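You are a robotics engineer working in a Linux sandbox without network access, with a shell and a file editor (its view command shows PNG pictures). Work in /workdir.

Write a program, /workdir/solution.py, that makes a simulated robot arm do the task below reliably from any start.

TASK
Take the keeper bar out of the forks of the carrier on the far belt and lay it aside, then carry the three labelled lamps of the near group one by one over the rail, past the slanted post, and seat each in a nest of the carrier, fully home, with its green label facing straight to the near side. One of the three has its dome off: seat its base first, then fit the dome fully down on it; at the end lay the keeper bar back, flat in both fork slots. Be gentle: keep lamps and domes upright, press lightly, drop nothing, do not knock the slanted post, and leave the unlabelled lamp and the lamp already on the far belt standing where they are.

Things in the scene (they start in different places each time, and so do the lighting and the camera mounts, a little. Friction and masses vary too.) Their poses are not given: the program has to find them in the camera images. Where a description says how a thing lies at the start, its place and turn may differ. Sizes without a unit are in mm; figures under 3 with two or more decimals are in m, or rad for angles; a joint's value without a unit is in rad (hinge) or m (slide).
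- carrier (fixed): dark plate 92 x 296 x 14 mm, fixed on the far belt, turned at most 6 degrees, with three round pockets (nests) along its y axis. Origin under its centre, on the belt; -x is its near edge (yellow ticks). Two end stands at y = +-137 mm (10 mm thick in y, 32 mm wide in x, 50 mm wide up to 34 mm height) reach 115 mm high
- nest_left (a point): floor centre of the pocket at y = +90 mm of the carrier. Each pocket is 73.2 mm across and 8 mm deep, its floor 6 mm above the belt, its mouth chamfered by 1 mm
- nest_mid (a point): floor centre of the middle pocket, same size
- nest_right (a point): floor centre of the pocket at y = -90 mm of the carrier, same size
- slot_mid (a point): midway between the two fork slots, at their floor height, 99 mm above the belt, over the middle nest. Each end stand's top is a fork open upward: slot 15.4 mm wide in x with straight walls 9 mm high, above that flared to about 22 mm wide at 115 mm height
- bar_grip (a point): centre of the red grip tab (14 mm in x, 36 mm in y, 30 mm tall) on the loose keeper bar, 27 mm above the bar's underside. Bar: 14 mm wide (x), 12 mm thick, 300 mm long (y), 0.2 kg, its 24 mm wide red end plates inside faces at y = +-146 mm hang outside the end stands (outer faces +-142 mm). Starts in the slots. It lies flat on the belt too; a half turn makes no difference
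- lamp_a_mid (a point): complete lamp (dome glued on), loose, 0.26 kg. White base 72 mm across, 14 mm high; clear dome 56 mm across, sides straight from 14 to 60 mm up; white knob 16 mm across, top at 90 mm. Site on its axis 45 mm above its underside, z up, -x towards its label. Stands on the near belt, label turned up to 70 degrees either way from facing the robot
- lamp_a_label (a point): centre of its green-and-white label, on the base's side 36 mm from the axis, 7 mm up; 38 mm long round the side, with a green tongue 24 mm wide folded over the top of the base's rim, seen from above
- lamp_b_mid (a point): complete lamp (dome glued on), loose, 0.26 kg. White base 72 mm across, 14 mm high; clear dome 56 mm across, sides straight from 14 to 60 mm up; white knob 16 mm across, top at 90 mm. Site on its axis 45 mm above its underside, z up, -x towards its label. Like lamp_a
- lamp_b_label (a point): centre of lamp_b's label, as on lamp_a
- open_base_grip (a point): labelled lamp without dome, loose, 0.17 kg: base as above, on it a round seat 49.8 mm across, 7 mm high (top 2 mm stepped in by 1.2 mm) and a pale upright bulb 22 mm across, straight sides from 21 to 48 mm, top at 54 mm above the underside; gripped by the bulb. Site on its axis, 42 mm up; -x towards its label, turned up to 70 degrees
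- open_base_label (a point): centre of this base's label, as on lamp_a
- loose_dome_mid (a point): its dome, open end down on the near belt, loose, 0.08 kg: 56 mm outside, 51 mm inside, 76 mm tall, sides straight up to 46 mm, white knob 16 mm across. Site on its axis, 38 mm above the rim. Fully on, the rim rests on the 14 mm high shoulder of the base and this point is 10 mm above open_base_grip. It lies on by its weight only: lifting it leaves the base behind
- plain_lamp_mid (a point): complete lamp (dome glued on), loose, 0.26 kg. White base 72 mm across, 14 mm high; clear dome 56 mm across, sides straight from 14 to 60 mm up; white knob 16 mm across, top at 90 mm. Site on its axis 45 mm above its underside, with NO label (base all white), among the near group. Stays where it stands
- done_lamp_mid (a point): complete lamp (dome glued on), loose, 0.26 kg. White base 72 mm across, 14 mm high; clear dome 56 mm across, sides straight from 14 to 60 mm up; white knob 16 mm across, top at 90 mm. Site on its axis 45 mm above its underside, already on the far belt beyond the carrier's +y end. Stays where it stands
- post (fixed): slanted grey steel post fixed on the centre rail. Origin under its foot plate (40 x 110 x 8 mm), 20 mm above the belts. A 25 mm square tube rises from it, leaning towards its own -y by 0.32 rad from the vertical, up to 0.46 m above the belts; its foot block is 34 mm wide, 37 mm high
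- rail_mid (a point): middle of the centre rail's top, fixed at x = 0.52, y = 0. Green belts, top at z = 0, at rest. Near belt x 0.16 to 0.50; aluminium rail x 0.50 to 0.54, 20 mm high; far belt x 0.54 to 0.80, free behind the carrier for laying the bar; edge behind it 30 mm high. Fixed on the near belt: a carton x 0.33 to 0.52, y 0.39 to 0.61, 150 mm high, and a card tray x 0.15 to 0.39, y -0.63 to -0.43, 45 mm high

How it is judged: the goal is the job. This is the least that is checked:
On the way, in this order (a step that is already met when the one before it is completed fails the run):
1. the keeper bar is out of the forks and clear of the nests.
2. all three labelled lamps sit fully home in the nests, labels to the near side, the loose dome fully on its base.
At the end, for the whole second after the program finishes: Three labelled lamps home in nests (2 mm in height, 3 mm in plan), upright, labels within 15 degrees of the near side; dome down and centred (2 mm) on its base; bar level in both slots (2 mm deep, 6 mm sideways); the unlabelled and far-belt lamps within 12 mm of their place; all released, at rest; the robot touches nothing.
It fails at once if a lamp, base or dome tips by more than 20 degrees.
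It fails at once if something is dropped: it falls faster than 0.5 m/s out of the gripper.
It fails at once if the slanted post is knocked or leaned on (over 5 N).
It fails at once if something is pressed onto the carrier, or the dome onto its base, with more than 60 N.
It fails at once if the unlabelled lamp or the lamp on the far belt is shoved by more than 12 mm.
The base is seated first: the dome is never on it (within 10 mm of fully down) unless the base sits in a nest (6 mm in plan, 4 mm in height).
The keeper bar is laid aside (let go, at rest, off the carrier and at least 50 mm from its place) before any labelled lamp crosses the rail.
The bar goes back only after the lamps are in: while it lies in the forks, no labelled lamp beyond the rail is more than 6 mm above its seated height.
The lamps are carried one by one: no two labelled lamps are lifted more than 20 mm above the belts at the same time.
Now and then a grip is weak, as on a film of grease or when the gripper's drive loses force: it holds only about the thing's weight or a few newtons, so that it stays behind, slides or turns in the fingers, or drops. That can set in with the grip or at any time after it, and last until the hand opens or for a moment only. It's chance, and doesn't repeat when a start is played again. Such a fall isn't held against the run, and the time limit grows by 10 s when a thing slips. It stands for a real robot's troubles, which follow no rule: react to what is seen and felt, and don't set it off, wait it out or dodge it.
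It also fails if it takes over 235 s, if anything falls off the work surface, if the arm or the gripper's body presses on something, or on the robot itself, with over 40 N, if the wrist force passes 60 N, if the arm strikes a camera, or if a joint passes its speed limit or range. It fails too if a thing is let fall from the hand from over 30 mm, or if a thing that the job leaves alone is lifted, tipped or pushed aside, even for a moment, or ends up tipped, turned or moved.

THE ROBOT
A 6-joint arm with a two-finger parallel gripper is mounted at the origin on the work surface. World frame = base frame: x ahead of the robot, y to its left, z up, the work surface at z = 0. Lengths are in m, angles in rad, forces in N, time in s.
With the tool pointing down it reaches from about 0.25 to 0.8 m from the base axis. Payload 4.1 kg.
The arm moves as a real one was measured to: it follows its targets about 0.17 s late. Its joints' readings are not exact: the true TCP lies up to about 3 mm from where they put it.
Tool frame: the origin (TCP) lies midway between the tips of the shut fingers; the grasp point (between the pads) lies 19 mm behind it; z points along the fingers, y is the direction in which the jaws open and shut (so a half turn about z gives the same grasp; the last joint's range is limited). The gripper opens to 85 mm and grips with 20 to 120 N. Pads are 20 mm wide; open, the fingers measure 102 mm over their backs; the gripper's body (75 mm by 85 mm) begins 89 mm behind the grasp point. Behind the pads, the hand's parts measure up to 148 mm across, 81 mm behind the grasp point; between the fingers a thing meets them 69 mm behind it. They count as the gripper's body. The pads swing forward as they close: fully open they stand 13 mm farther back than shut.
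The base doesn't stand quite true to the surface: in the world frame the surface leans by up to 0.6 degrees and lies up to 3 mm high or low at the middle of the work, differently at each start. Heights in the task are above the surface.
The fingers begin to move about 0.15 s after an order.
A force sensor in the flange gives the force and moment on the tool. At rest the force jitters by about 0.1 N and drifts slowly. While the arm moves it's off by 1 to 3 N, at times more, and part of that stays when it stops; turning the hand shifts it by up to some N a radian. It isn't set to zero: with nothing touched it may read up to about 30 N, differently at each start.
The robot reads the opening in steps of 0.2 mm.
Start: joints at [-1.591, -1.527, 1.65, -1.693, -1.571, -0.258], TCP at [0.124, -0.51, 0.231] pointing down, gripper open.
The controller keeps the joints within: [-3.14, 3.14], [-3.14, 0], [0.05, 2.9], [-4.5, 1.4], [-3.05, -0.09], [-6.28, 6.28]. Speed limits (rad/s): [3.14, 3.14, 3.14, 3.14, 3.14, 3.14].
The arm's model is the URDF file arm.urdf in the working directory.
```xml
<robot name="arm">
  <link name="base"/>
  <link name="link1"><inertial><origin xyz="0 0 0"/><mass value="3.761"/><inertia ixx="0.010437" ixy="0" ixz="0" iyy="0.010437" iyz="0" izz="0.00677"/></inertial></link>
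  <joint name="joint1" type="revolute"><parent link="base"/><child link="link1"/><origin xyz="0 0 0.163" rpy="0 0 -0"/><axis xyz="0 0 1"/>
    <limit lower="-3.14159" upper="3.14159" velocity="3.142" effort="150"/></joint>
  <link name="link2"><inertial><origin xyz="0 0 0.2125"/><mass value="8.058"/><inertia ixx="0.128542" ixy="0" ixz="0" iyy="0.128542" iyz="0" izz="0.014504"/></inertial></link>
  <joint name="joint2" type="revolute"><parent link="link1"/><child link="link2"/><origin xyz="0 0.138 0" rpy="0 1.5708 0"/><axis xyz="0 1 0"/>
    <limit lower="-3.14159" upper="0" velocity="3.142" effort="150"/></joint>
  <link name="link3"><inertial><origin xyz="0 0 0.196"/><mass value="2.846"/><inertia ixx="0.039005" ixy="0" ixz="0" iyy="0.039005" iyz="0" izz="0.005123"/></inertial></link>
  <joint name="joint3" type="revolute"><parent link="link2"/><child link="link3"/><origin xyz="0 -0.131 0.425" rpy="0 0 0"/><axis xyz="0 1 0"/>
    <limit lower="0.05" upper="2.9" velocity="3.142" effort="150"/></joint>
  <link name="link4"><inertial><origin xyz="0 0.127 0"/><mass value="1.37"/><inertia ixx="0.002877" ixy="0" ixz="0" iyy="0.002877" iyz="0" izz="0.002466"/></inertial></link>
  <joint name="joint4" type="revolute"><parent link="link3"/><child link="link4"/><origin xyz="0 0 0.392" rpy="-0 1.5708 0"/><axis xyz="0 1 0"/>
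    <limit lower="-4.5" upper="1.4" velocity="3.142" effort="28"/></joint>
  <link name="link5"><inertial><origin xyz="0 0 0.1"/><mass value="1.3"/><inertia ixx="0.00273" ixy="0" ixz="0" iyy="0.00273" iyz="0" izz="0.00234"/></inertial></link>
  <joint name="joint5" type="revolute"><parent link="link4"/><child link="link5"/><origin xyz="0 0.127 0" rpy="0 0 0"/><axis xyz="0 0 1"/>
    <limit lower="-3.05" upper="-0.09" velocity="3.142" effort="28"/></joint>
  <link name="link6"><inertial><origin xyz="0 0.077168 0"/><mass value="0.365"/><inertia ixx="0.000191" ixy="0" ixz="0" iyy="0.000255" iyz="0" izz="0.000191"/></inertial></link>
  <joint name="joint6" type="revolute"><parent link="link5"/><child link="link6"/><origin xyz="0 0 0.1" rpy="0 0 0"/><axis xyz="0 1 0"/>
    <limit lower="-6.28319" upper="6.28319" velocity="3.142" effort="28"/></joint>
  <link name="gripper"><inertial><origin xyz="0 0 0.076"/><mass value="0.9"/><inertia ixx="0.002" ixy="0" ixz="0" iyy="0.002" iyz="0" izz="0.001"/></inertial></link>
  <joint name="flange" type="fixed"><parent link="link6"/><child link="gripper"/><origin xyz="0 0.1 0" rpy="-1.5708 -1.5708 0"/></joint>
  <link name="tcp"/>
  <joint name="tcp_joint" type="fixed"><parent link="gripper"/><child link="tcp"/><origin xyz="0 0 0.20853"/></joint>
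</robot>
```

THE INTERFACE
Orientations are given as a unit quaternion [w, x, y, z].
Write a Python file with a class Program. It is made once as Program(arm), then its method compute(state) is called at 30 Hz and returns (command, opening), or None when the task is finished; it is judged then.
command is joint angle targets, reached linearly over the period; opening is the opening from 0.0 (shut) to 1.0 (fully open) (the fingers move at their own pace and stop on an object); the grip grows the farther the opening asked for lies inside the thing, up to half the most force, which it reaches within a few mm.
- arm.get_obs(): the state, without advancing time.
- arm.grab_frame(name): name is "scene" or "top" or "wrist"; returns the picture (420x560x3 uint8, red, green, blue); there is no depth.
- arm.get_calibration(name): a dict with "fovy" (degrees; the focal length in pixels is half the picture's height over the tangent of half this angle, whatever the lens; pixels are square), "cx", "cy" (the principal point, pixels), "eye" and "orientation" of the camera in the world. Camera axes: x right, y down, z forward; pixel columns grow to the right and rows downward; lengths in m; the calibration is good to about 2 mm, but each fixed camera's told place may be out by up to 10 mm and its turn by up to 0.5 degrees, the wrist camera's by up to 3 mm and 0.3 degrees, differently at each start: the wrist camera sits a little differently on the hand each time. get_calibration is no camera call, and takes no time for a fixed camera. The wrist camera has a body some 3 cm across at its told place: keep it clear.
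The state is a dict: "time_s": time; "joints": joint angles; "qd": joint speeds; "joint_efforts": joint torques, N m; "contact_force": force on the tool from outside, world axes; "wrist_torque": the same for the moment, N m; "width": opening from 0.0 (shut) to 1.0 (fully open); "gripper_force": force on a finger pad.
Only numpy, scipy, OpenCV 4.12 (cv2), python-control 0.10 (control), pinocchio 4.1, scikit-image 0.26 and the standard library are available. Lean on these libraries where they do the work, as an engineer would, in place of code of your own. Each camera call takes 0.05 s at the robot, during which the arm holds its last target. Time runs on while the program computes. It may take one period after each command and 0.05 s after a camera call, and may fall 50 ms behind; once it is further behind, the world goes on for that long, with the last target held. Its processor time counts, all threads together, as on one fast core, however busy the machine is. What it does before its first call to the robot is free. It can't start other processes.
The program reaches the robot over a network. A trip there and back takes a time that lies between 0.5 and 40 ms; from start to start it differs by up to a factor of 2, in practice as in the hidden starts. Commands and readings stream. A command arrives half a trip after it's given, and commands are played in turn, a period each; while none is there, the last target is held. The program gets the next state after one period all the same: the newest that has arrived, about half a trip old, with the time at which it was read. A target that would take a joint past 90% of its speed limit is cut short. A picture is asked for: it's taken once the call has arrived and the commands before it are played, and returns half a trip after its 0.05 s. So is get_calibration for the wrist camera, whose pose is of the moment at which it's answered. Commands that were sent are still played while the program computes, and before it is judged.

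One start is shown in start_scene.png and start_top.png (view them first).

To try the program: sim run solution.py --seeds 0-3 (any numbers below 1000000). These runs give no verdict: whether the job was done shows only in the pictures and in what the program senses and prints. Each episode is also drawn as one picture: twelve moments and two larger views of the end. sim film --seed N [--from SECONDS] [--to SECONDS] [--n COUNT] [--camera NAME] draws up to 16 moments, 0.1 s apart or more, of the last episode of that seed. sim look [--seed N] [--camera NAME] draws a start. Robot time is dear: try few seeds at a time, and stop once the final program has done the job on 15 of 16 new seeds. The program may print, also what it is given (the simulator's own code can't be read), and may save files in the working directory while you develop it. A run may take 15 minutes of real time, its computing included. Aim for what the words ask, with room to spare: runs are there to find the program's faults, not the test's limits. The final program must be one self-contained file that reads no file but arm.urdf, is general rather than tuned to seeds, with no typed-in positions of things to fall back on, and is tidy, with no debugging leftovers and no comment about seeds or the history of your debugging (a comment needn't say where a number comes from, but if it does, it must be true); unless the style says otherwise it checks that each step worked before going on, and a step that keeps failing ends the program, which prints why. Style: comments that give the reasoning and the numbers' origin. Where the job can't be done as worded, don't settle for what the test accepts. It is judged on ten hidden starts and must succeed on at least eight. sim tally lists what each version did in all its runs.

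```bash
cd /workdir; ls -la; sim --help; nproc; python3 -V
```

View /workdir/start_scene.png

View /workdir/start_top.png

```text
total 640
drwxr-xr-x  3 agent agent   4096 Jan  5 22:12 .
drwxr-xr-x 23 root  root    4096 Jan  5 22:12 ..
-rw-r--r--  1 agent agent   2854 Jan  1  1970 arm.urdf
drwxr-xr-x  2 agent agent   4096 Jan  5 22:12 pics
-rw-r--r--  1 agent agent 344688 Jan  1  1970 start_scene.png
-rw-r--r--  1 agent agent 289826 Jan  1  1970 start_top.png
usage: sim [-h] {run,look,film,tally} ...

positional arguments:
  {run,look,film,tally}

options:
  -h, --help            show this help message and exit
4
Python 3.13.15
```

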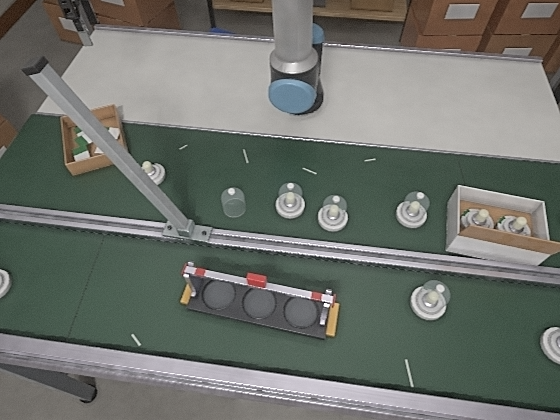

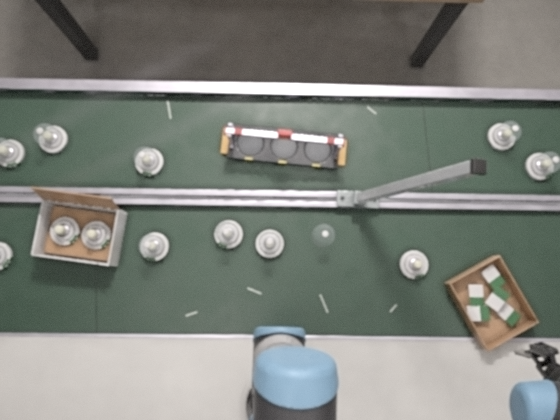

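```bash
cd /workdir; for c in run look film tally; do sim $c --help; done; ls pics; sim look --seed 1 --camera wrist; sim look --seed 2
```

```text
usage: sim run [-h] [--seeds SEEDS] [--film] program

positional arguments:
  program

options:
  -h, --help     show this help message and exit
  --seeds SEEDS
  --film
usage: sim look [-h] [--seed SEED] [--camera CAMERA]

options:
  -h, --help       show this help message and exit
  --seed SEED
  --camera CAMERA
usage: sim film [-h] [--seed SEED] [--from START] [--to STOP] [--n N]
                [--camera CAMERA]

options:
  -h, --help       show this help message and exit
  --seed SEED
  --from START
  --to STOP
  --n N
  --camera CAMERA
usage: sim tally [-h] [program]

positional arguments:
  program

options:
  -h, --help  show this help message and exit
picture: /workdir/pics/look_1.png
picture: /workdir/pics/look_2.png
```

View /workdir/pics/look_1.png

View /workdir/pics/look_2.png

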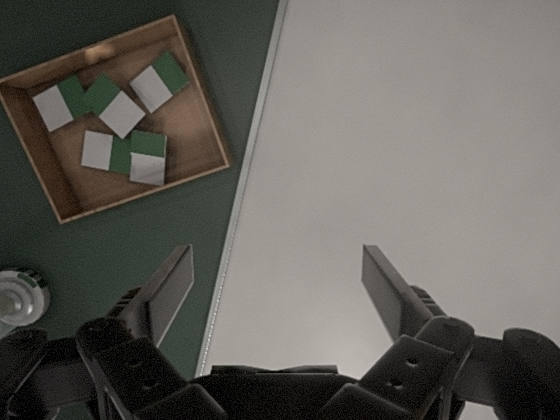

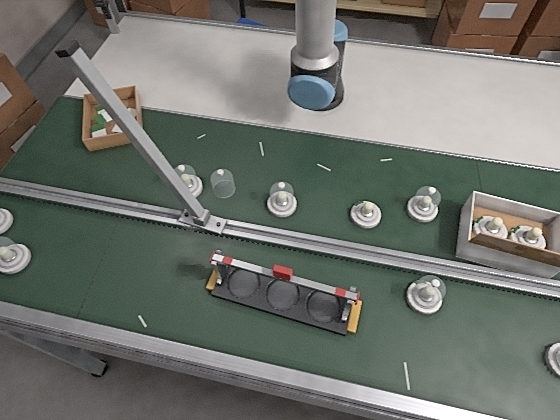

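```bash
cd /workdir; mkdir -p dev data; cat > dev/snap.py <<'E'
import numpy as np, pickle, os, time, glob
class Program:
    def __init__(s, arm):
        d={'obs':arm.get_obs()}
        for n in ('scene','top','wrist'):
            d[n]=(arm.grab_frame(n),arm.get_calibration(n))
            print(n,d[n][1])
        print(d['obs'])
        key='%.5f'%d['top'][1]['eye'][0]
        print('key',key,os.getcwd())
        pickle.dump(d,open('data/snap_%d.pkl'%time.time_ns(),'wb'))
    def compute(s,st): return None
E
time sim run dev/snap.py --seeds 0-11; ls data
```

```text
seed 0: ran (1.5 s)
  peaks (forces smoothed over 0.04 s; joint_speed as a share of its limit): {'wrist_N': 0.03, 'joint_speed': 0.0}
  printed:
    scene {'fovy': 56.648663338485306, 'cx': 281.0135014396424, 'cy': 207.64853499641063, 'eye': array([0.92378357, 0.09138871, 0.8347842 ]), 'orientation': array([-0.18002037,  0.60508678,  0.74654483, -0.21007968])}
    top {'fovy': 45.352282068329814, 'cx': 282.0971186829421, 'cy': 208.2918328120655, 'eye': array([ 0.31368159, -0.0105291 ,  1.31296191]), 'orientation': array([ 0.05107876, -0.70164622,  0.70902894, -0.0485953 ])}
    wrist {'fovy': 59.463806708938876, 'cx': 280.03852889981346, 'cy': 208.78782273392284, 'eye': array([ 0.13988789, -0.57494796,  0.4202133 ]), 'orientation': array([-0.01355262, -0.11815402,  0.98644456,  0.11306227])}
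    {'time_s': 0.0, 'joints': array([-1.591116, -1.527108,  1.649616, -1.6932  , -1.5708  , -0.258132]), 'qd': array([ 0.00160095, -0.00077693, -0.00278337, -0.00114421, -0.00203676,
           -0.00027219]), 'joint_efforts': array([-4.76666086e-02, -2.45054639e+01, -2.29966119e+01, -2.57669195e+00,
           -1.08621004e-02,  1.45786304e-02]), 'contact_force': array([  4.22930469,   7.98979008, -13.37403526]), 'wrist_torque': array([ 0.28067793, -0.01741098,  0.0792151 ]), 'gripper_force': 0.0, 'width': 1.0007142857142857}
    key 0.31368 /workdir
seed 1: ran (1.52 s)
  peaks (forces smoothed over 0.04 s; joint_speed as a share of its limit): {'wrist_N': 0.03, 'joint_speed': 0.0}
  printed:
    scene {'fovy': 56.648663338485306, 'cx': 281.0135014396424, 'cy': 207.64853499641063, 'eye': array([0.93467493, 0.07621884, 0.78554712]), 'orientation': array([-0.19214147,  0.62769088,  0.72319668, -0.21464476])}
    top {'fovy': 45.352282068329814, 'cx': 282.0971186829421, 'cy': 208.2918328120655, 'eye': array([0.30200899, 0.00958985, 1.32956707]), 'orientation': array([ 0.05161671, -0.69813495,  0.71245993, -0.04841644])}
    wrist {'fovy': 59.463806708938876, 'cx': 280.03852889981346, 'cy': 208.78782273392284, 'eye': array([ 0.13988621, -0.57494816,  0.42021374]), 'orientation': array([-0.01355256, -0.11815393,  0.98644458,  0.11306226])}
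    {'time_s': 0.0, 'joints': array([-1.591092, -1.527096,  1.649604, -1.693212, -1.5708  , -0.258096]), 'qd': array([-0.00053943,  0.00055936, -0.00239792,  0.00020663,  0.00319895,
            0.00260979]), 'joint_efforts': array([  0.26019767, -24.81019824, -22.95179347,  -2.56061666,
             0.04318267,   0.03420102]), 'contact_force': array([ 1.15142818, -7.71595775, -3.45134853]), 'wrist_torque': array([ 0.02723404, -0.00300149,  0.02823467]), 'gripper_force': 0.0, 'width': 1.0007142857142857}
    key 0.30201 /workdir
seed 2: ran (1.5 s)
  peaks (forces smoothed over 0.04 s; joint_speed as a share of its limit): {'wrist_N': 0.04, 'joint_speed': 0.0}
  printed:
    scene {'fovy': 56.648663338485306, 'cx': 281.0135014396424, 'cy': 207.64853499641063, 'eye': array([0.94022673, 0.09976623, 0.81439081]), 'orientation': array([-0.17528277,  0.6009247 ,  0.74829749, -0.21958213])}
    top {'fovy': 45.352282068329814, 'cx': 282.0971186829421, 'cy': 208.2918328120655, 'eye': array([0.30358452, 0.01462354, 1.33718602]), 'orientation': array([-0.04692406,  0.71041966, -0.69977226,  0.05848773])}
    wrist {'fovy': 59.463806708938876, 'cx': 280.03852889981346, 'cy': 208.78782273392284, 'eye': array([ 0.13988277, -0.57494908,  0.42021499]), 'orientation': array([-0.01355256, -0.11815389,  0.98644458,  0.11306227])}
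    {'time_s': 0.0, 'joints': array([-1.59108 , -1.527096,  1.649616, -1.6932  , -1.570812, -0.258084]), 'qd': array([-0.00089379, -0.00117032,  0.00115562,  0.00171332,  0.00184203,
           -0.00250659]), 'joint_efforts': array([-1.18009876e-01, -2.45279700e+01, -2.30034918e+01, -2.57978302e+00,
           -1.07897679e-02, -2.64281833e-02]), 'contact_force': array([ -0.31745629,  -2.85881709, -11.5035975 ]), 'wrist_torque': array([ 0.04807339, -0.17550075,  0.04346594]), 'gripper_force': 0.0, 'width': 1.0007142857142857}
    key 0.30358 /workdir
seed 3: ran (1.52 s)
  peaks (forces smoothed over 0.04 s; joint_speed as a share of its limit): {'wrist_N': 0.03, 'joint_speed': 0.0}
  printed:
    scene {'fovy': 56.648663338485306, 'cx': 281.0135014396424, 'cy': 207.64853499641063, 'eye': array([0.93408611, 0.08852699, 0.81753577]), 'orientation': array([-0.17297244,  0.61134974,  0.74188708, -0.2143259 ])}
    top {'fovy': 45.352282068329814, 'cx': 282.0971186829421, 'cy': 208.2918328120655, 'eye': array([0.30524053, 0.00350843, 1.33406407]), 'orientation': array([-0.04792338,  0.71375342, -0.69749477,  0.04195772])}
    wrist {'fovy': 59.463806708938876, 'cx': 280.03852889981346, 'cy': 208.78782273392284, 'eye': array([ 0.13988612, -0.5749479 ,  0.42021353]), 'orientation': array([-0.0135526 , -0.11815387,  0.98644459,  0.11306221])}
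    {'time_s': 0.0, 'joints': array([-1.591092, -1.527096,  1.649592, -1.6932  , -1.570776, -0.258096]), 'qd': array([-1.39703017e-03,  1.44320345e-03, -9.35793306e-05,  2.10087048e-03,
           -1.02795444e-03, -1.42943209e-03]), 'joint_efforts': array([-2.90563036e-01, -2.47405494e+01, -2.29951548e+01, -2.53205787e+00,
           -7.37018333e-03, -5.27745102e-03]), 'contact_force': array([3.80134173, 0.05772723, 0.497606  ]), 'wrist_torque': array([-0.00980739, -0.04747016,  0.0366319 ]), 'gripper_force': 0.0, 'width': 1.0007142857142857}
    key 0.30524 /workdir
seed 4: ran (1.52 s)
  peaks (forces smoothed over 0.04 s; joint_speed as a share of its limit): {'wrist_N': 0.02, 'joint_speed': 0.0}
  printed:
    scene {'fovy': 56.648663338485306, 'cx': 281.0135014396424, 'cy': 207.64853499641063, 'eye': array([0.94414128, 0.1161911 , 0.81818248]), 'orientation': array([-0.18947548,  0.61257601,  0.73188846, -0.23062732])}
    top {'fovy': 45.352282068329814, 'cx': 282.0971186829421, 'cy': 208.2918328120655, 'eye': array([ 0.30070504, -0.00247216,  1.333908  ]), 'orientation': array([-0.05590455,  0.70814438, -0.70227216,  0.0471173 ])}
    wrist {'fovy': 59.463806708938876, 'cx': 280.03852889981346, 'cy': 208.78782273392284, 'eye': array([ 0.13988677, -0.57494818,  0.42021372]), 'orientation': array([-0.01355261, -0.11815391,  0.98644458,  0.11306222])}
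    {'time_s': 0.0, 'joints': array([-1.591092, -1.527096,  1.649604, -1.693188, -1.570788, -0.258096]), 'qd': array([-0.00039234,  0.00068161, -0.00065215, -0.00160852, -0.00096774,
            0.00041662]), 'joint_efforts': array([ 2.04780058e-01, -2.49188754e+01, -2.29754602e+01, -2.55047071e+00,
           -3.11326131e-02, -2.00467529e-02]), 'contact_force': array([-9.54348459, -0.86461562, -2.84858339]), 'wrist_torque': array([-0.04578332,  0.26319568,  0.08656528]), 'gripper_force': 0.0, 'width': 1.0007142857142857}
    key 0.30071 /workdir
seed 5: ran (1.49 s)
  peaks (forces smoothed over 0.04 s; joint_speed as a share of its limit): {'wrist_N': 0.02, 'joint_speed': 0.0}
  printed:
    scene {'fovy': 56.648663338485306, 'cx': 281.0135014396424, 'cy': 207.64853499641063, 'eye': array([0.93202552, 0.07934841, 0.81561442]), 'orientation': array([-0.18063085,  0.60154626,  0.74937297, -0.20965386])}
    top {'fovy': 45.352282068329814, 'cx': 282.0971186829421, 'cy': 208.2918328120655, 'eye': array([0.30327479, 0.00807078, 1.31793335]), 'orientation': array([ 0.04577605, -0.698931  ,  0.71185057, -0.05166027])}
    wrist {'fovy': 59.463806708938876, 'cx': 280.03852889981346, 'cy': 208.78782273392284, 'eye': array([ 0.13988382, -0.57494882,  0.42021465]), 'orientation': array([-0.0135526 , -0.11815405,  0.98644455,  0.11306232])}
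    {'time_s': 0.0, 'joints': array([-1.591092, -1.527108,  1.649604, -1.693224, -1.570788, -0.25812 ]), 'qd': array([ 6.93857002e-04,  3.15616965e-03, -1.97699159e-03, -1.82666224e-03,
            5.38050088e-04, -2.05318938e-05]), 'joint_efforts': array([-9.81618170e-02, -2.45562732e+01, -2.30551463e+01, -2.55080270e+00,
           -5.00798475e-02,  1.71068156e-02]), 'contact_force': array([ 1.77052961, -9.37656179, -1.85430255]), 'wrist_torque': array([-0.64434855, -0.06356668, -0.30247643]), 'gripper_force': 0.0, 'width': 1.0007142857142857}
    key 0.30327 /workdir
seed 6: ran (1.52 s)
  peaks (forces smoothed over 0.04 s; joint_speed as a share of its limit): {'wrist_N': 0.02, 'joint_speed': 0.0}
  printed:
    scene {'fovy': 56.648663338485306, 'cx': 281.0135014396424, 'cy': 207.64853499641063, 'eye': array([0.9321113 , 0.09217067, 0.82300086]), 'orientation': array([-0.18192614,  0.61902955,  0.73400708, -0.21198796])}
    top {'fovy': 45.352282068329814, 'cx': 282.0971186829421, 'cy': 208.2918328120655, 'eye': array([ 0.33787817, -0.00790641,  1.32736983]), 'orientation': array([-0.04173624,  0.71090786, -0.70068846,  0.04363239])}
    wrist {'fovy': 59.463806708938876, 'cx': 280.03852889981346, 'cy': 208.78782273392284, 'eye': array([ 0.13988637, -0.57494793,  0.42021344]), 'orientation': array([-0.0135526 , -0.11815396,  0.98644457,  0.11306231])}
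    {'time_s': 0.0, 'joints': array([-1.591116, -1.527108,  1.649604, -1.6932  , -1.570812, -0.258084]), 'qd': array([-1.79590256e-03,  2.66944490e-03, -1.49661485e-05, -1.41704551e-03,
           -9.37609541e-04,  5.80306985e-04]), 'joint_efforts': array([ 1.69650483e-01, -2.47801739e+01, -2.29836305e+01, -2.52177319e+00,
            3.92007749e-02,  1.64226325e-02]), 'contact_force': array([-4.11329268, 10.67650917,  1.17700316]), 'wrist_torque': array([ 0.33313734,  0.15341362, -0.28502265]), 'gripper_force': 0.0, 'width': 1.0007142857142857}
    key 0.33788 /workdir
seed 7: ran (1.52 s)
  peaks (forces smoothed over 0.04 s; joint_speed as a share of its limit): {'wrist_N': 0.03, 'joint_speed': 0.0}
  printed:
    scene {'fovy': 56.648663338485306, 'cx': 281.0135014396424, 'cy': 207.64853499641063, 'eye': array([0.9130962 , 0.07571862, 0.7942004 ]), 'orientation': array([-0.17719888,  0.61828518,  0.73506665, -0.21447848])}
    top {'fovy': 45.352282068329814, 'cx': 282.0971186829421, 'cy': 208.2918328120655, 'eye': array([ 0.2806386 , -0.01334586,  1.31366176]), 'orientation': array([-0.06486215,  0.71522951, -0.69410449,  0.04958428])}
    wrist {'fovy': 59.463806708938876, 'cx': 280.03852889981346, 'cy': 208.78782273392284, 'eye': array([ 0.13988557, -0.57494765,  0.42021336]), 'orientation': array([-0.01355256, -0.11815389,  0.98644459,  0.11306219])}
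    {'time_s': 0.0, 'joints': array([-1.591104, -1.527096,  1.649604, -1.693224, -1.570788, -0.258108]), 'qd': array([-1.22799295e-03,  8.08112204e-05, -1.68388677e-04,  4.84709935e-04,
            1.90914225e-03, -1.57733413e-03]), 'joint_efforts': array([ -0.21767425, -24.46783231, -23.04044423,  -2.49776909,
            -0.04383782,  -0.05102484]), 'contact_force': array([ 2.25251851, -7.49000369,  0.81285298]), 'wrist_torque': array([-0.17064711, -0.06306468, -0.07015254]), 'gripper_force': 0.0, 'width': 1.0007142857142857}
    key 0.28064 /workdir
seed 8: ran (1.52 s)
  peaks (forces smoothed over 0.04 s; joint_speed as a share of its limit): {'wrist_N': 0.04, 'joint_speed': 0.0}
  printed:
    scene {'fovy': 56.648663338485306, 'cx': 281.0135014396424, 'cy': 207.64853499641063, 'eye': array([0.9619809 , 0.09829882, 0.78763926]), 'orientation': array([-0.19181744,  0.60615544,  0.73227781, -0.24403044])}
    top {'fovy': 45.352282068329814, 'cx': 282.0971186829421, 'cy': 208.2918328120655, 'eye': array([0.32956343, 0.0152159 , 1.32769779]), 'orientation': array([-0.03424544,  0.71388472, -0.69743154,  0.05277411])}
    wrist {'fovy': 59.463806708938876, 'cx': 280.03852889981346, 'cy': 208.78782273392284, 'eye': array([ 0.13988239, -0.57494859,  0.42021462]), 'orientation': array([-0.01355257, -0.11815393,  0.98644458,  0.11306223])}
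    {'time_s': 0.0, 'joints': array([-1.591092, -1.527096,  1.64958 , -1.693188, -1.570788, -0.258084]), 'qd': array([-9.34334143e-04,  1.03799831e-03,  7.20658691e-06,  2.90460703e-04,
            3.25186159e-04,  5.47755649e-04]), 'joint_efforts': array([ 1.23820962e-01, -2.49125952e+01, -2.30340122e+01, -2.48387711e+00,
           -3.94948950e-02, -1.29102047e-02]), 'contact_force': array([-0.19769938,  0.29733752,  6.80320372]), 'wrist_torque': array([ 0.10362652, -0.04095306,  0.00663751]), 'gripper_force': 0.0, 'width': 1.0007142857142857}
    key 0.32956 /workdir
seed 9: ran (1.52 s)
  peaks (forces smoothed over 0.04 s; joint_speed as a share of its limit): {'wrist_N': 0.03, 'joint_speed': 0.0}
  printed:
    scene {'fovy': 56.648663338485306, 'cx': 281.0135014396424, 'cy': 207.64853499641063, 'eye': array([0.93410871, 0.10809158, 0.798337  ]), 'orientation': array([-0.18305829,  0.60397163,  0.74346653, -0.2212814 ])}
    top {'fovy': 45.352282068329814, 'cx': 282.0971186829421, 'cy': 208.2918328120655, 'eye': array([0.31495309, 0.01386089, 1.33521292]), 'orientation': array([ 0.04872878, -0.69525331,  0.71510664, -0.05358018])}
    wrist {'fovy': 59.463806708938876, 'cx': 280.03852889981346, 'cy': 208.78782273392284, 'eye': array([ 0.13988498, -0.57495066,  0.4202162 ]), 'orientation': array([-0.01355256, -0.11815382,  0.98644459,  0.11306224])}
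    {'time_s': 0.0, 'joints': array([-1.59108 , -1.527108,  1.649628, -1.693176, -1.570812, -0.258096]), 'qd': array([-2.19928073e-03, -1.03990750e-03, -7.73438842e-04, -5.09416407e-05,
            5.21806331e-04, -1.33336014e-03]), 'joint_efforts': array([  0.23153735, -24.97354742, -22.95829194,  -2.58062832,
            -0.03270718,   0.04818197]), 'contact_force': array([-4.14810375, -2.76652762, -5.83832647]), 'wrist_torque': array([-0.07948556,  0.02100732,  0.04217531]), 'gripper_force': 0.0, 'width': 1.0007142857142857}
    key 0.31495 /workdir
seed 10: ran (1.53 s)
  peaks (forces smoothed over 0.04 s; joint_speed as a share of its limit): {'wrist_N': 0.03, 'joint_speed': 0.0}
  printed:
    scene {'fovy': 56.648663338485306, 'cx': 281.0135014396424, 'cy': 207.64853499641063, 'eye': array([0.93227326, 0.1014771 , 0.81356313]), 'orientation': array([-0.17325493,  0.60829512,  0.74671104, -0.20586987])}
    top {'fovy': 45.352282068329814, 'cx': 282.0971186829421, 'cy': 208.2918328120655, 'eye': array([ 0.33930299, -0.00963151,  1.34174968]), 'orientation': array([-0.03434537,  0.71446491, -0.69796659,  0.03468322])}
    wrist {'fovy': 59.463806708938876, 'cx': 280.03852889981346, 'cy': 208.78782273392284, 'eye': array([ 0.13988706, -0.57494862,  0.42021405]), 'orientation': array([-0.01355257, -0.11815388,  0.98644458,  0.11306231])}
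    {'time_s': 0.0, 'joints': array([-1.591104, -1.527084,  1.649604, -1.693188, -1.570788, -0.258108]), 'qd': array([1.30168607e-03, 9.87501871e-04, 4.14499234e-04, 5.87897312e-05,
           3.52954483e-04, 4.03082877e-04]), 'joint_efforts': array([ 1.16969773e-01, -2.47069432e+01, -2.30257373e+01, -2.52687741e+00,
            5.06826224e-02,  1.48911650e-03]), 'contact_force': array([ 2.75212503, 13.90249587,  8.10150448]), 'wrist_torque': array([-0.15022138,  0.31771409, -0.48534946]), 'gripper_force': 0.0, 'width': 1.0007142857142857}
    key 0.33930 /workdir
seed 11: ran (1.5 s)
  peaks (forces smoothed over 0.04 s; joint_speed as a share of its limit): {'wrist_N': 0.02, 'joint_speed': 0.0}
  printed:
    scene {'fovy': 56.648663338485306, 'cx': 281.0135014396424, 'cy': 207.64853499641063, 'eye': array([0.91448189, 0.11618812, 0.81233574]), 'orientation': array([-0.17441795,  0.59533673,  0.7518098 , -0.22346045])}
    top {'fovy': 45.352282068329814, 'cx': 282.0971186829421, 'cy': 208.2918328120655, 'eye': array([0.29265733, 0.00372303, 1.33701638]), 'orientation': array([ 0.05457755, -0.70319446,  0.70729288, -0.04770345])}
    wrist {'fovy': 59.463806708938876, 'cx': 280.03852889981346, 'cy': 208.78782273392284, 'eye': array([ 0.13988253, -0.57494893,  0.4202149 ]), 'orientation': array([-0.01355257, -0.11815399,  0.98644457,  0.11306221])}
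    {'time_s': 0.0, 'joints': array([-1.59108 , -1.527096,  1.64958 , -1.693236, -1.570788, -0.258084]), 'qd': array([ 1.28585095e-03, -6.71502781e-04, -2.43805644e-03, -3.01032972e-03,
            1.78629757e-05, -7.16514555e-04]), 'joint_efforts': array([-4.25991651e-02, -2.49908476e+01, -2.30190082e+01, -2.48355660e+00,
           -7.30964974e-05, -7.76381298e-02]), 'contact_force': array([-6.27236668,  4.04452582, -4.84598752]), 'wrist_torque': array([ 0.03371694, -0.00524412, -0.04280424]), 'gripper_force': 0.0, 'width': 1.0007142857142857}
    key 0.29266 /workdir
12 run
snap_1799187341150242206.pkl
snap_1799187341167868945.pkl
snap_1799187341659638416.pkl
snap_1799187341862495814.pkl
snap_1799187343989758697.pkl
snap_1799187344295611629.pkl
snap_1799187344634906429.pkl
snap_1799187344772507970.pkl
snap_1799187346421617652.pkl
snap_1799187347111191101.pkl
snap_1799187347440315891.pkl
snap_1799187347565697614.pkl

real	0m8.914s
user	0m0.022s
sys	0m0.004s
```

```bash
cd /workdir; cat > dev/mont.py <<'E'
import pickle,glob,cv2,numpy as np,os
keys="0.31368 0.30201 0.30358 0.30524 0.30071 0.30327 0.33788 0.28064 0.32956 0.31495 0.33930 0.29266".split()
for f in glob.glob('data/snap_1*.pkl'):
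    d=pickle.load(open(f,'rb')); os.rename(f,'data/start%d.pkl'%keys.index('%.5f'%d['top'][1]['eye'][0]))
D=[pickle.load(open('data/start%d.pkl'%i,'rb')) for i in range(12)]
for n in('top','scene'):
    m=np.vstack([np.hstack([D[r*3+c][n][0] for c in range(3)]) for r in range(4)])
    cv2.imwrite('pics/m_%s.png'%n,m[...,::-1])
E
python3 dev/mont.py; python3 -c "import mujoco" ; pip list 2>/dev/null
```

View /workdir/pics/m_top.png

View /workdir/pics/m_scene.png

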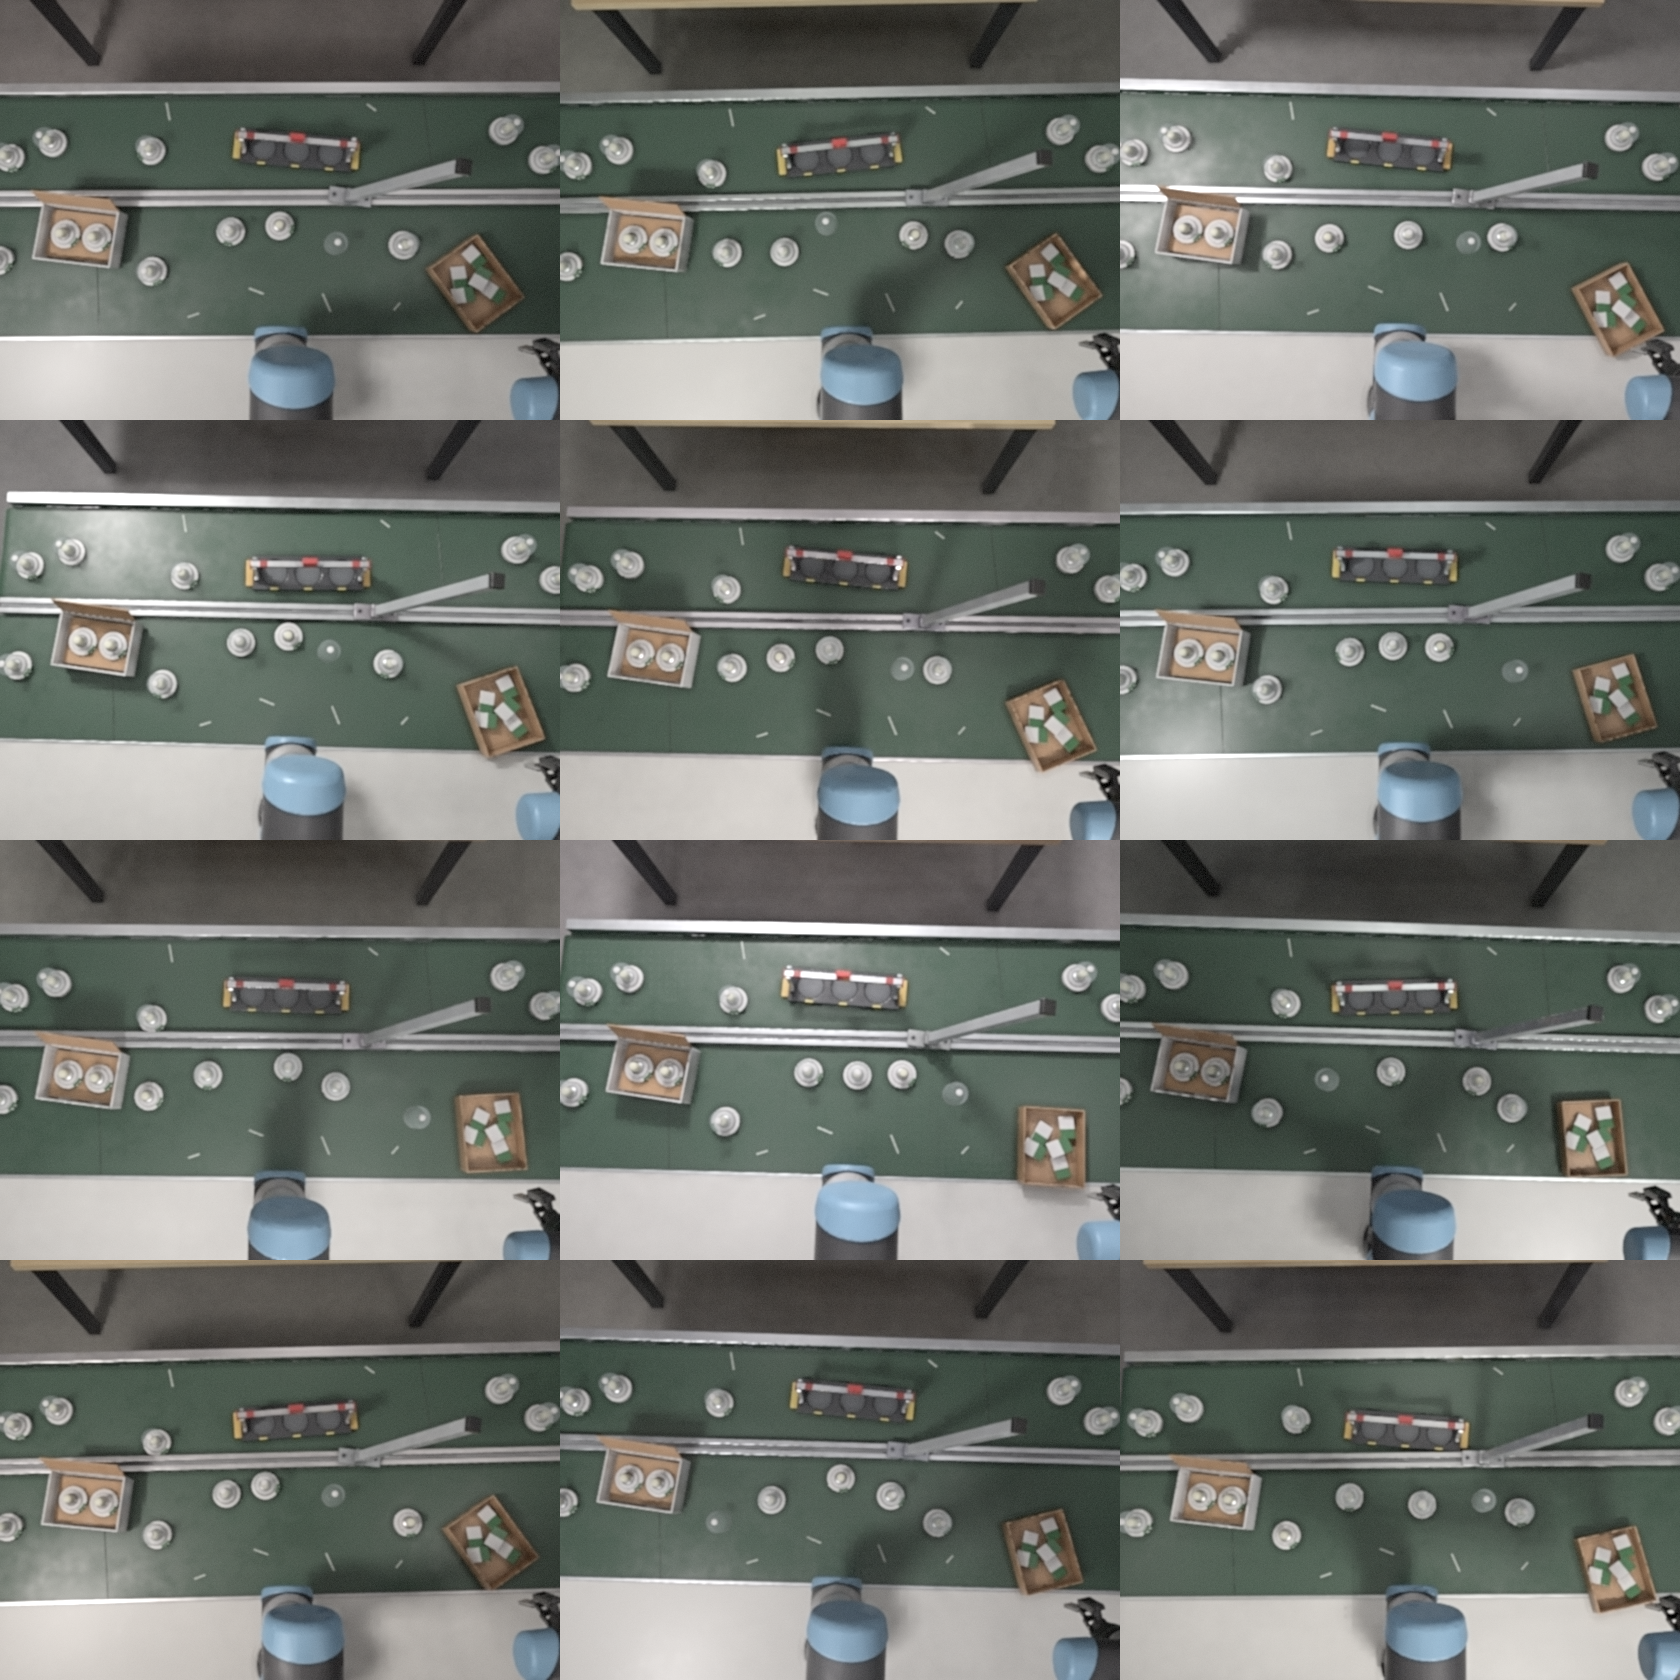

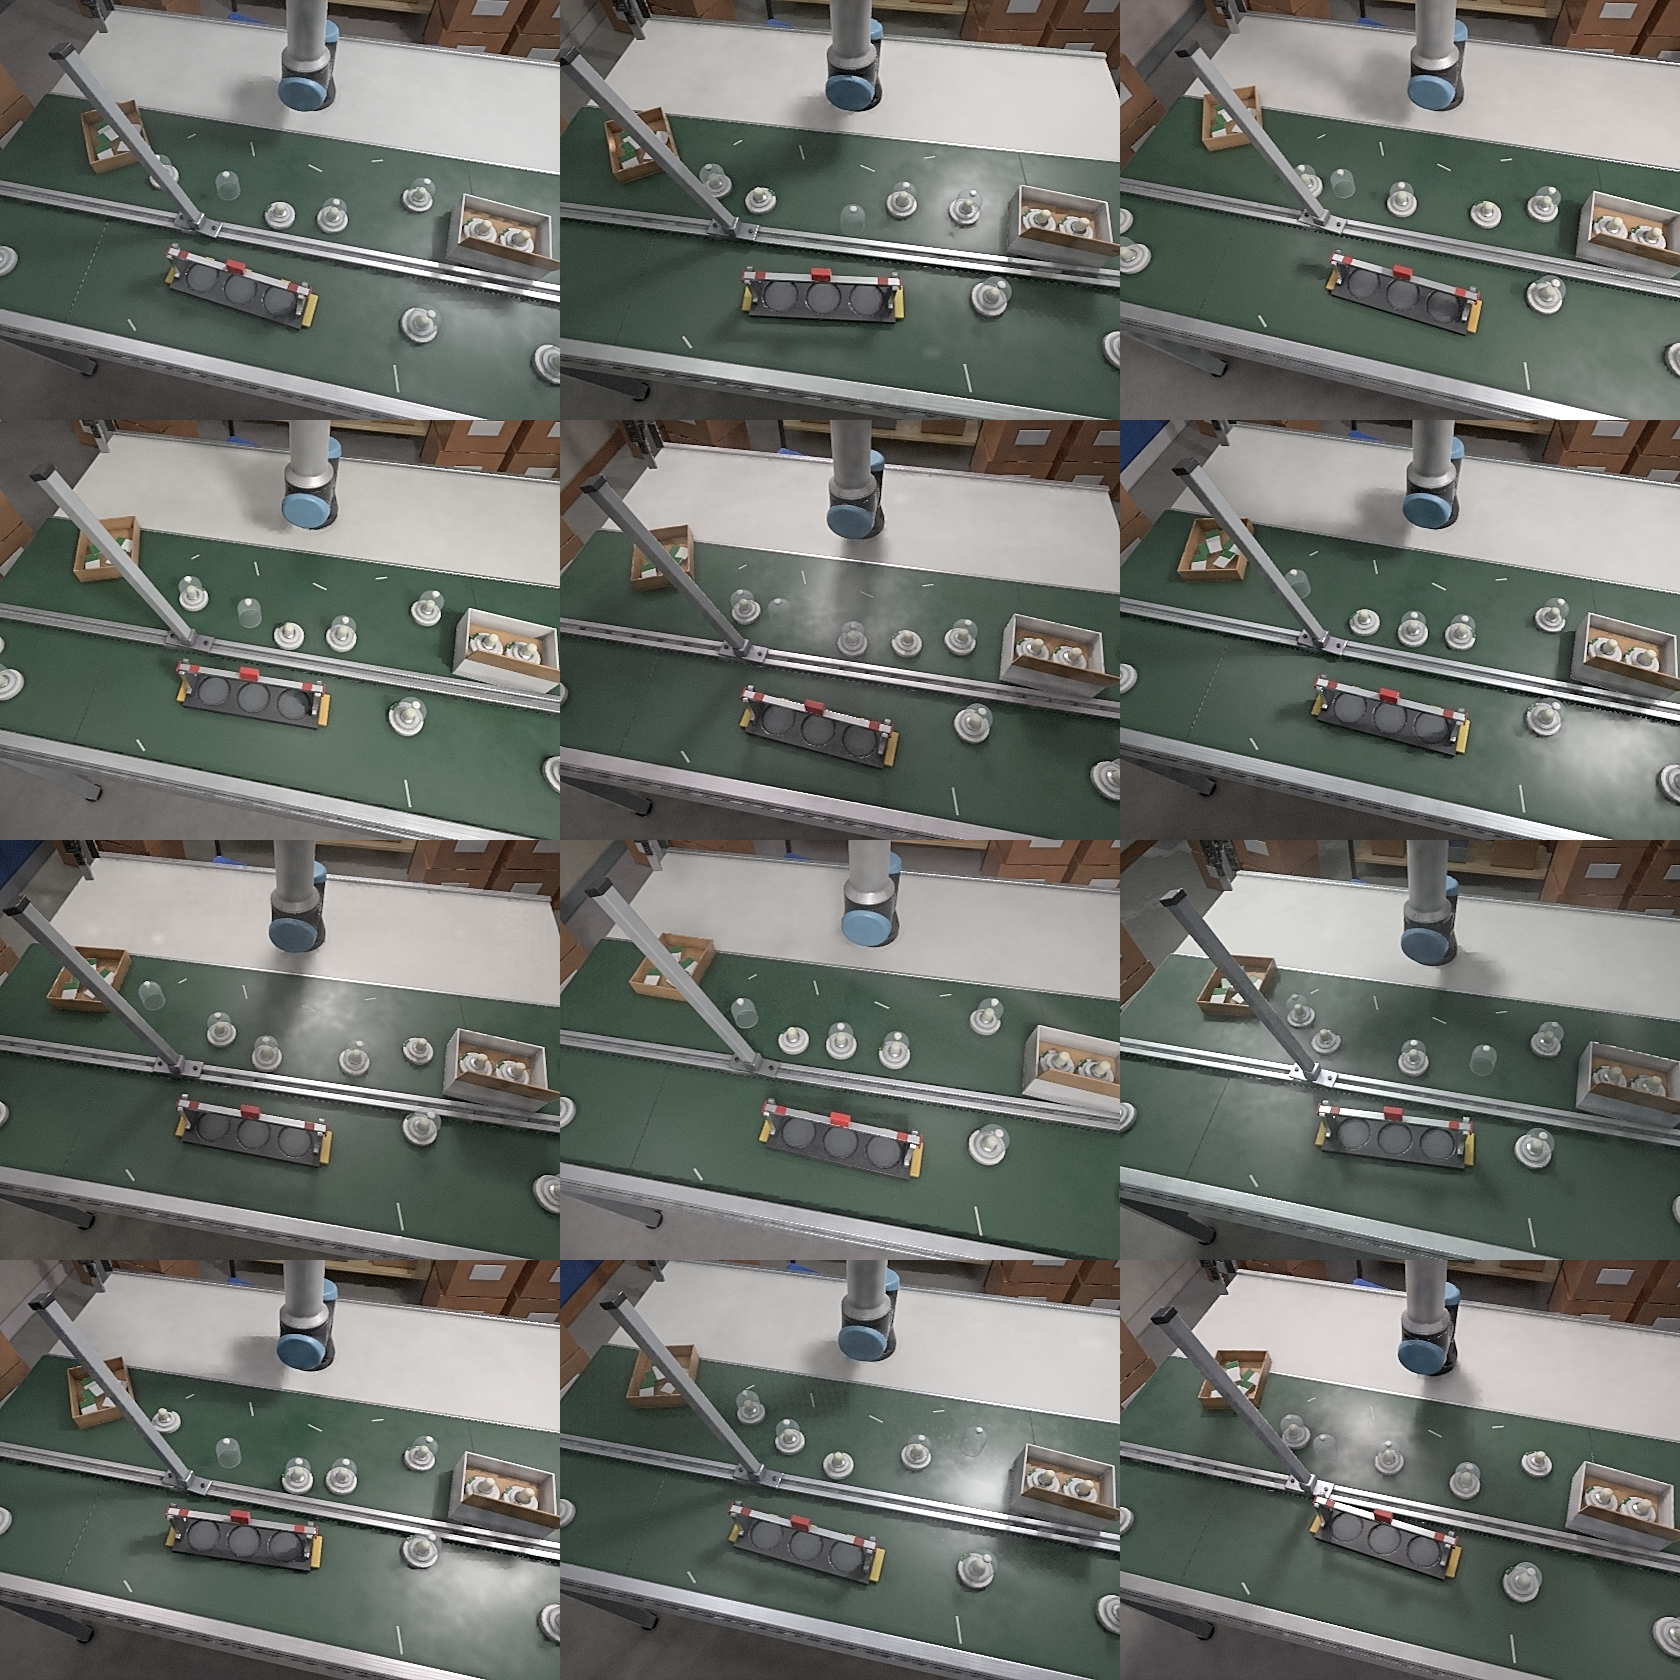

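```bash
cd /workdir; cat > dev/rect.py <<'E'
import pickle,cv2,numpy as np
from scipy.spatial.transform import Rotation as Ro
def proj(c,P):
    R=Ro.from_quat(np.roll(c['orientation'],-1)).as_matrix(); f=210/np.tan(np.radians(c['fovy'])/2)
    p=(P-c['eye'])@R
    return np.stack([p[...,0]/p[...,2]*f+c['cx'],p[...,1]/p[...,2]*f+c['cy']],-1)
out=[]
for i in (0,8,11):
    d=pickle.load(open('data/start%d.pkl'%i,'rb'))
    im,c=d['top']
    X,Y=np.meshgrid(np.arange(0.85,0.2,-0.001),np.arange(0.75,-0.75,-0.001),indexing='ij')
    uv=proj(c,np.stack([X,Y,X*0+0.014],-1)).astype('f4')
    r=cv2.remap(im,uv[...,0],uv[...,1],cv2.INTER_CUBIC)
    for x in (0.3,0.4,0.5,0.54,0.6,0.7,0.8): r[int(round((0.85-x)*1000)),::6]=(255,255,0)
    for y in np.arange(-.7,.71,.1): r[::6,int(round((0.75-y)*1000))]=(255,255,0)
    out.append(r)
cv2.imwrite('pics/r.png',np.vstack(out)[...,::-1])
E
python3 dev/rect.py
```

View /workdir/pics/r.png

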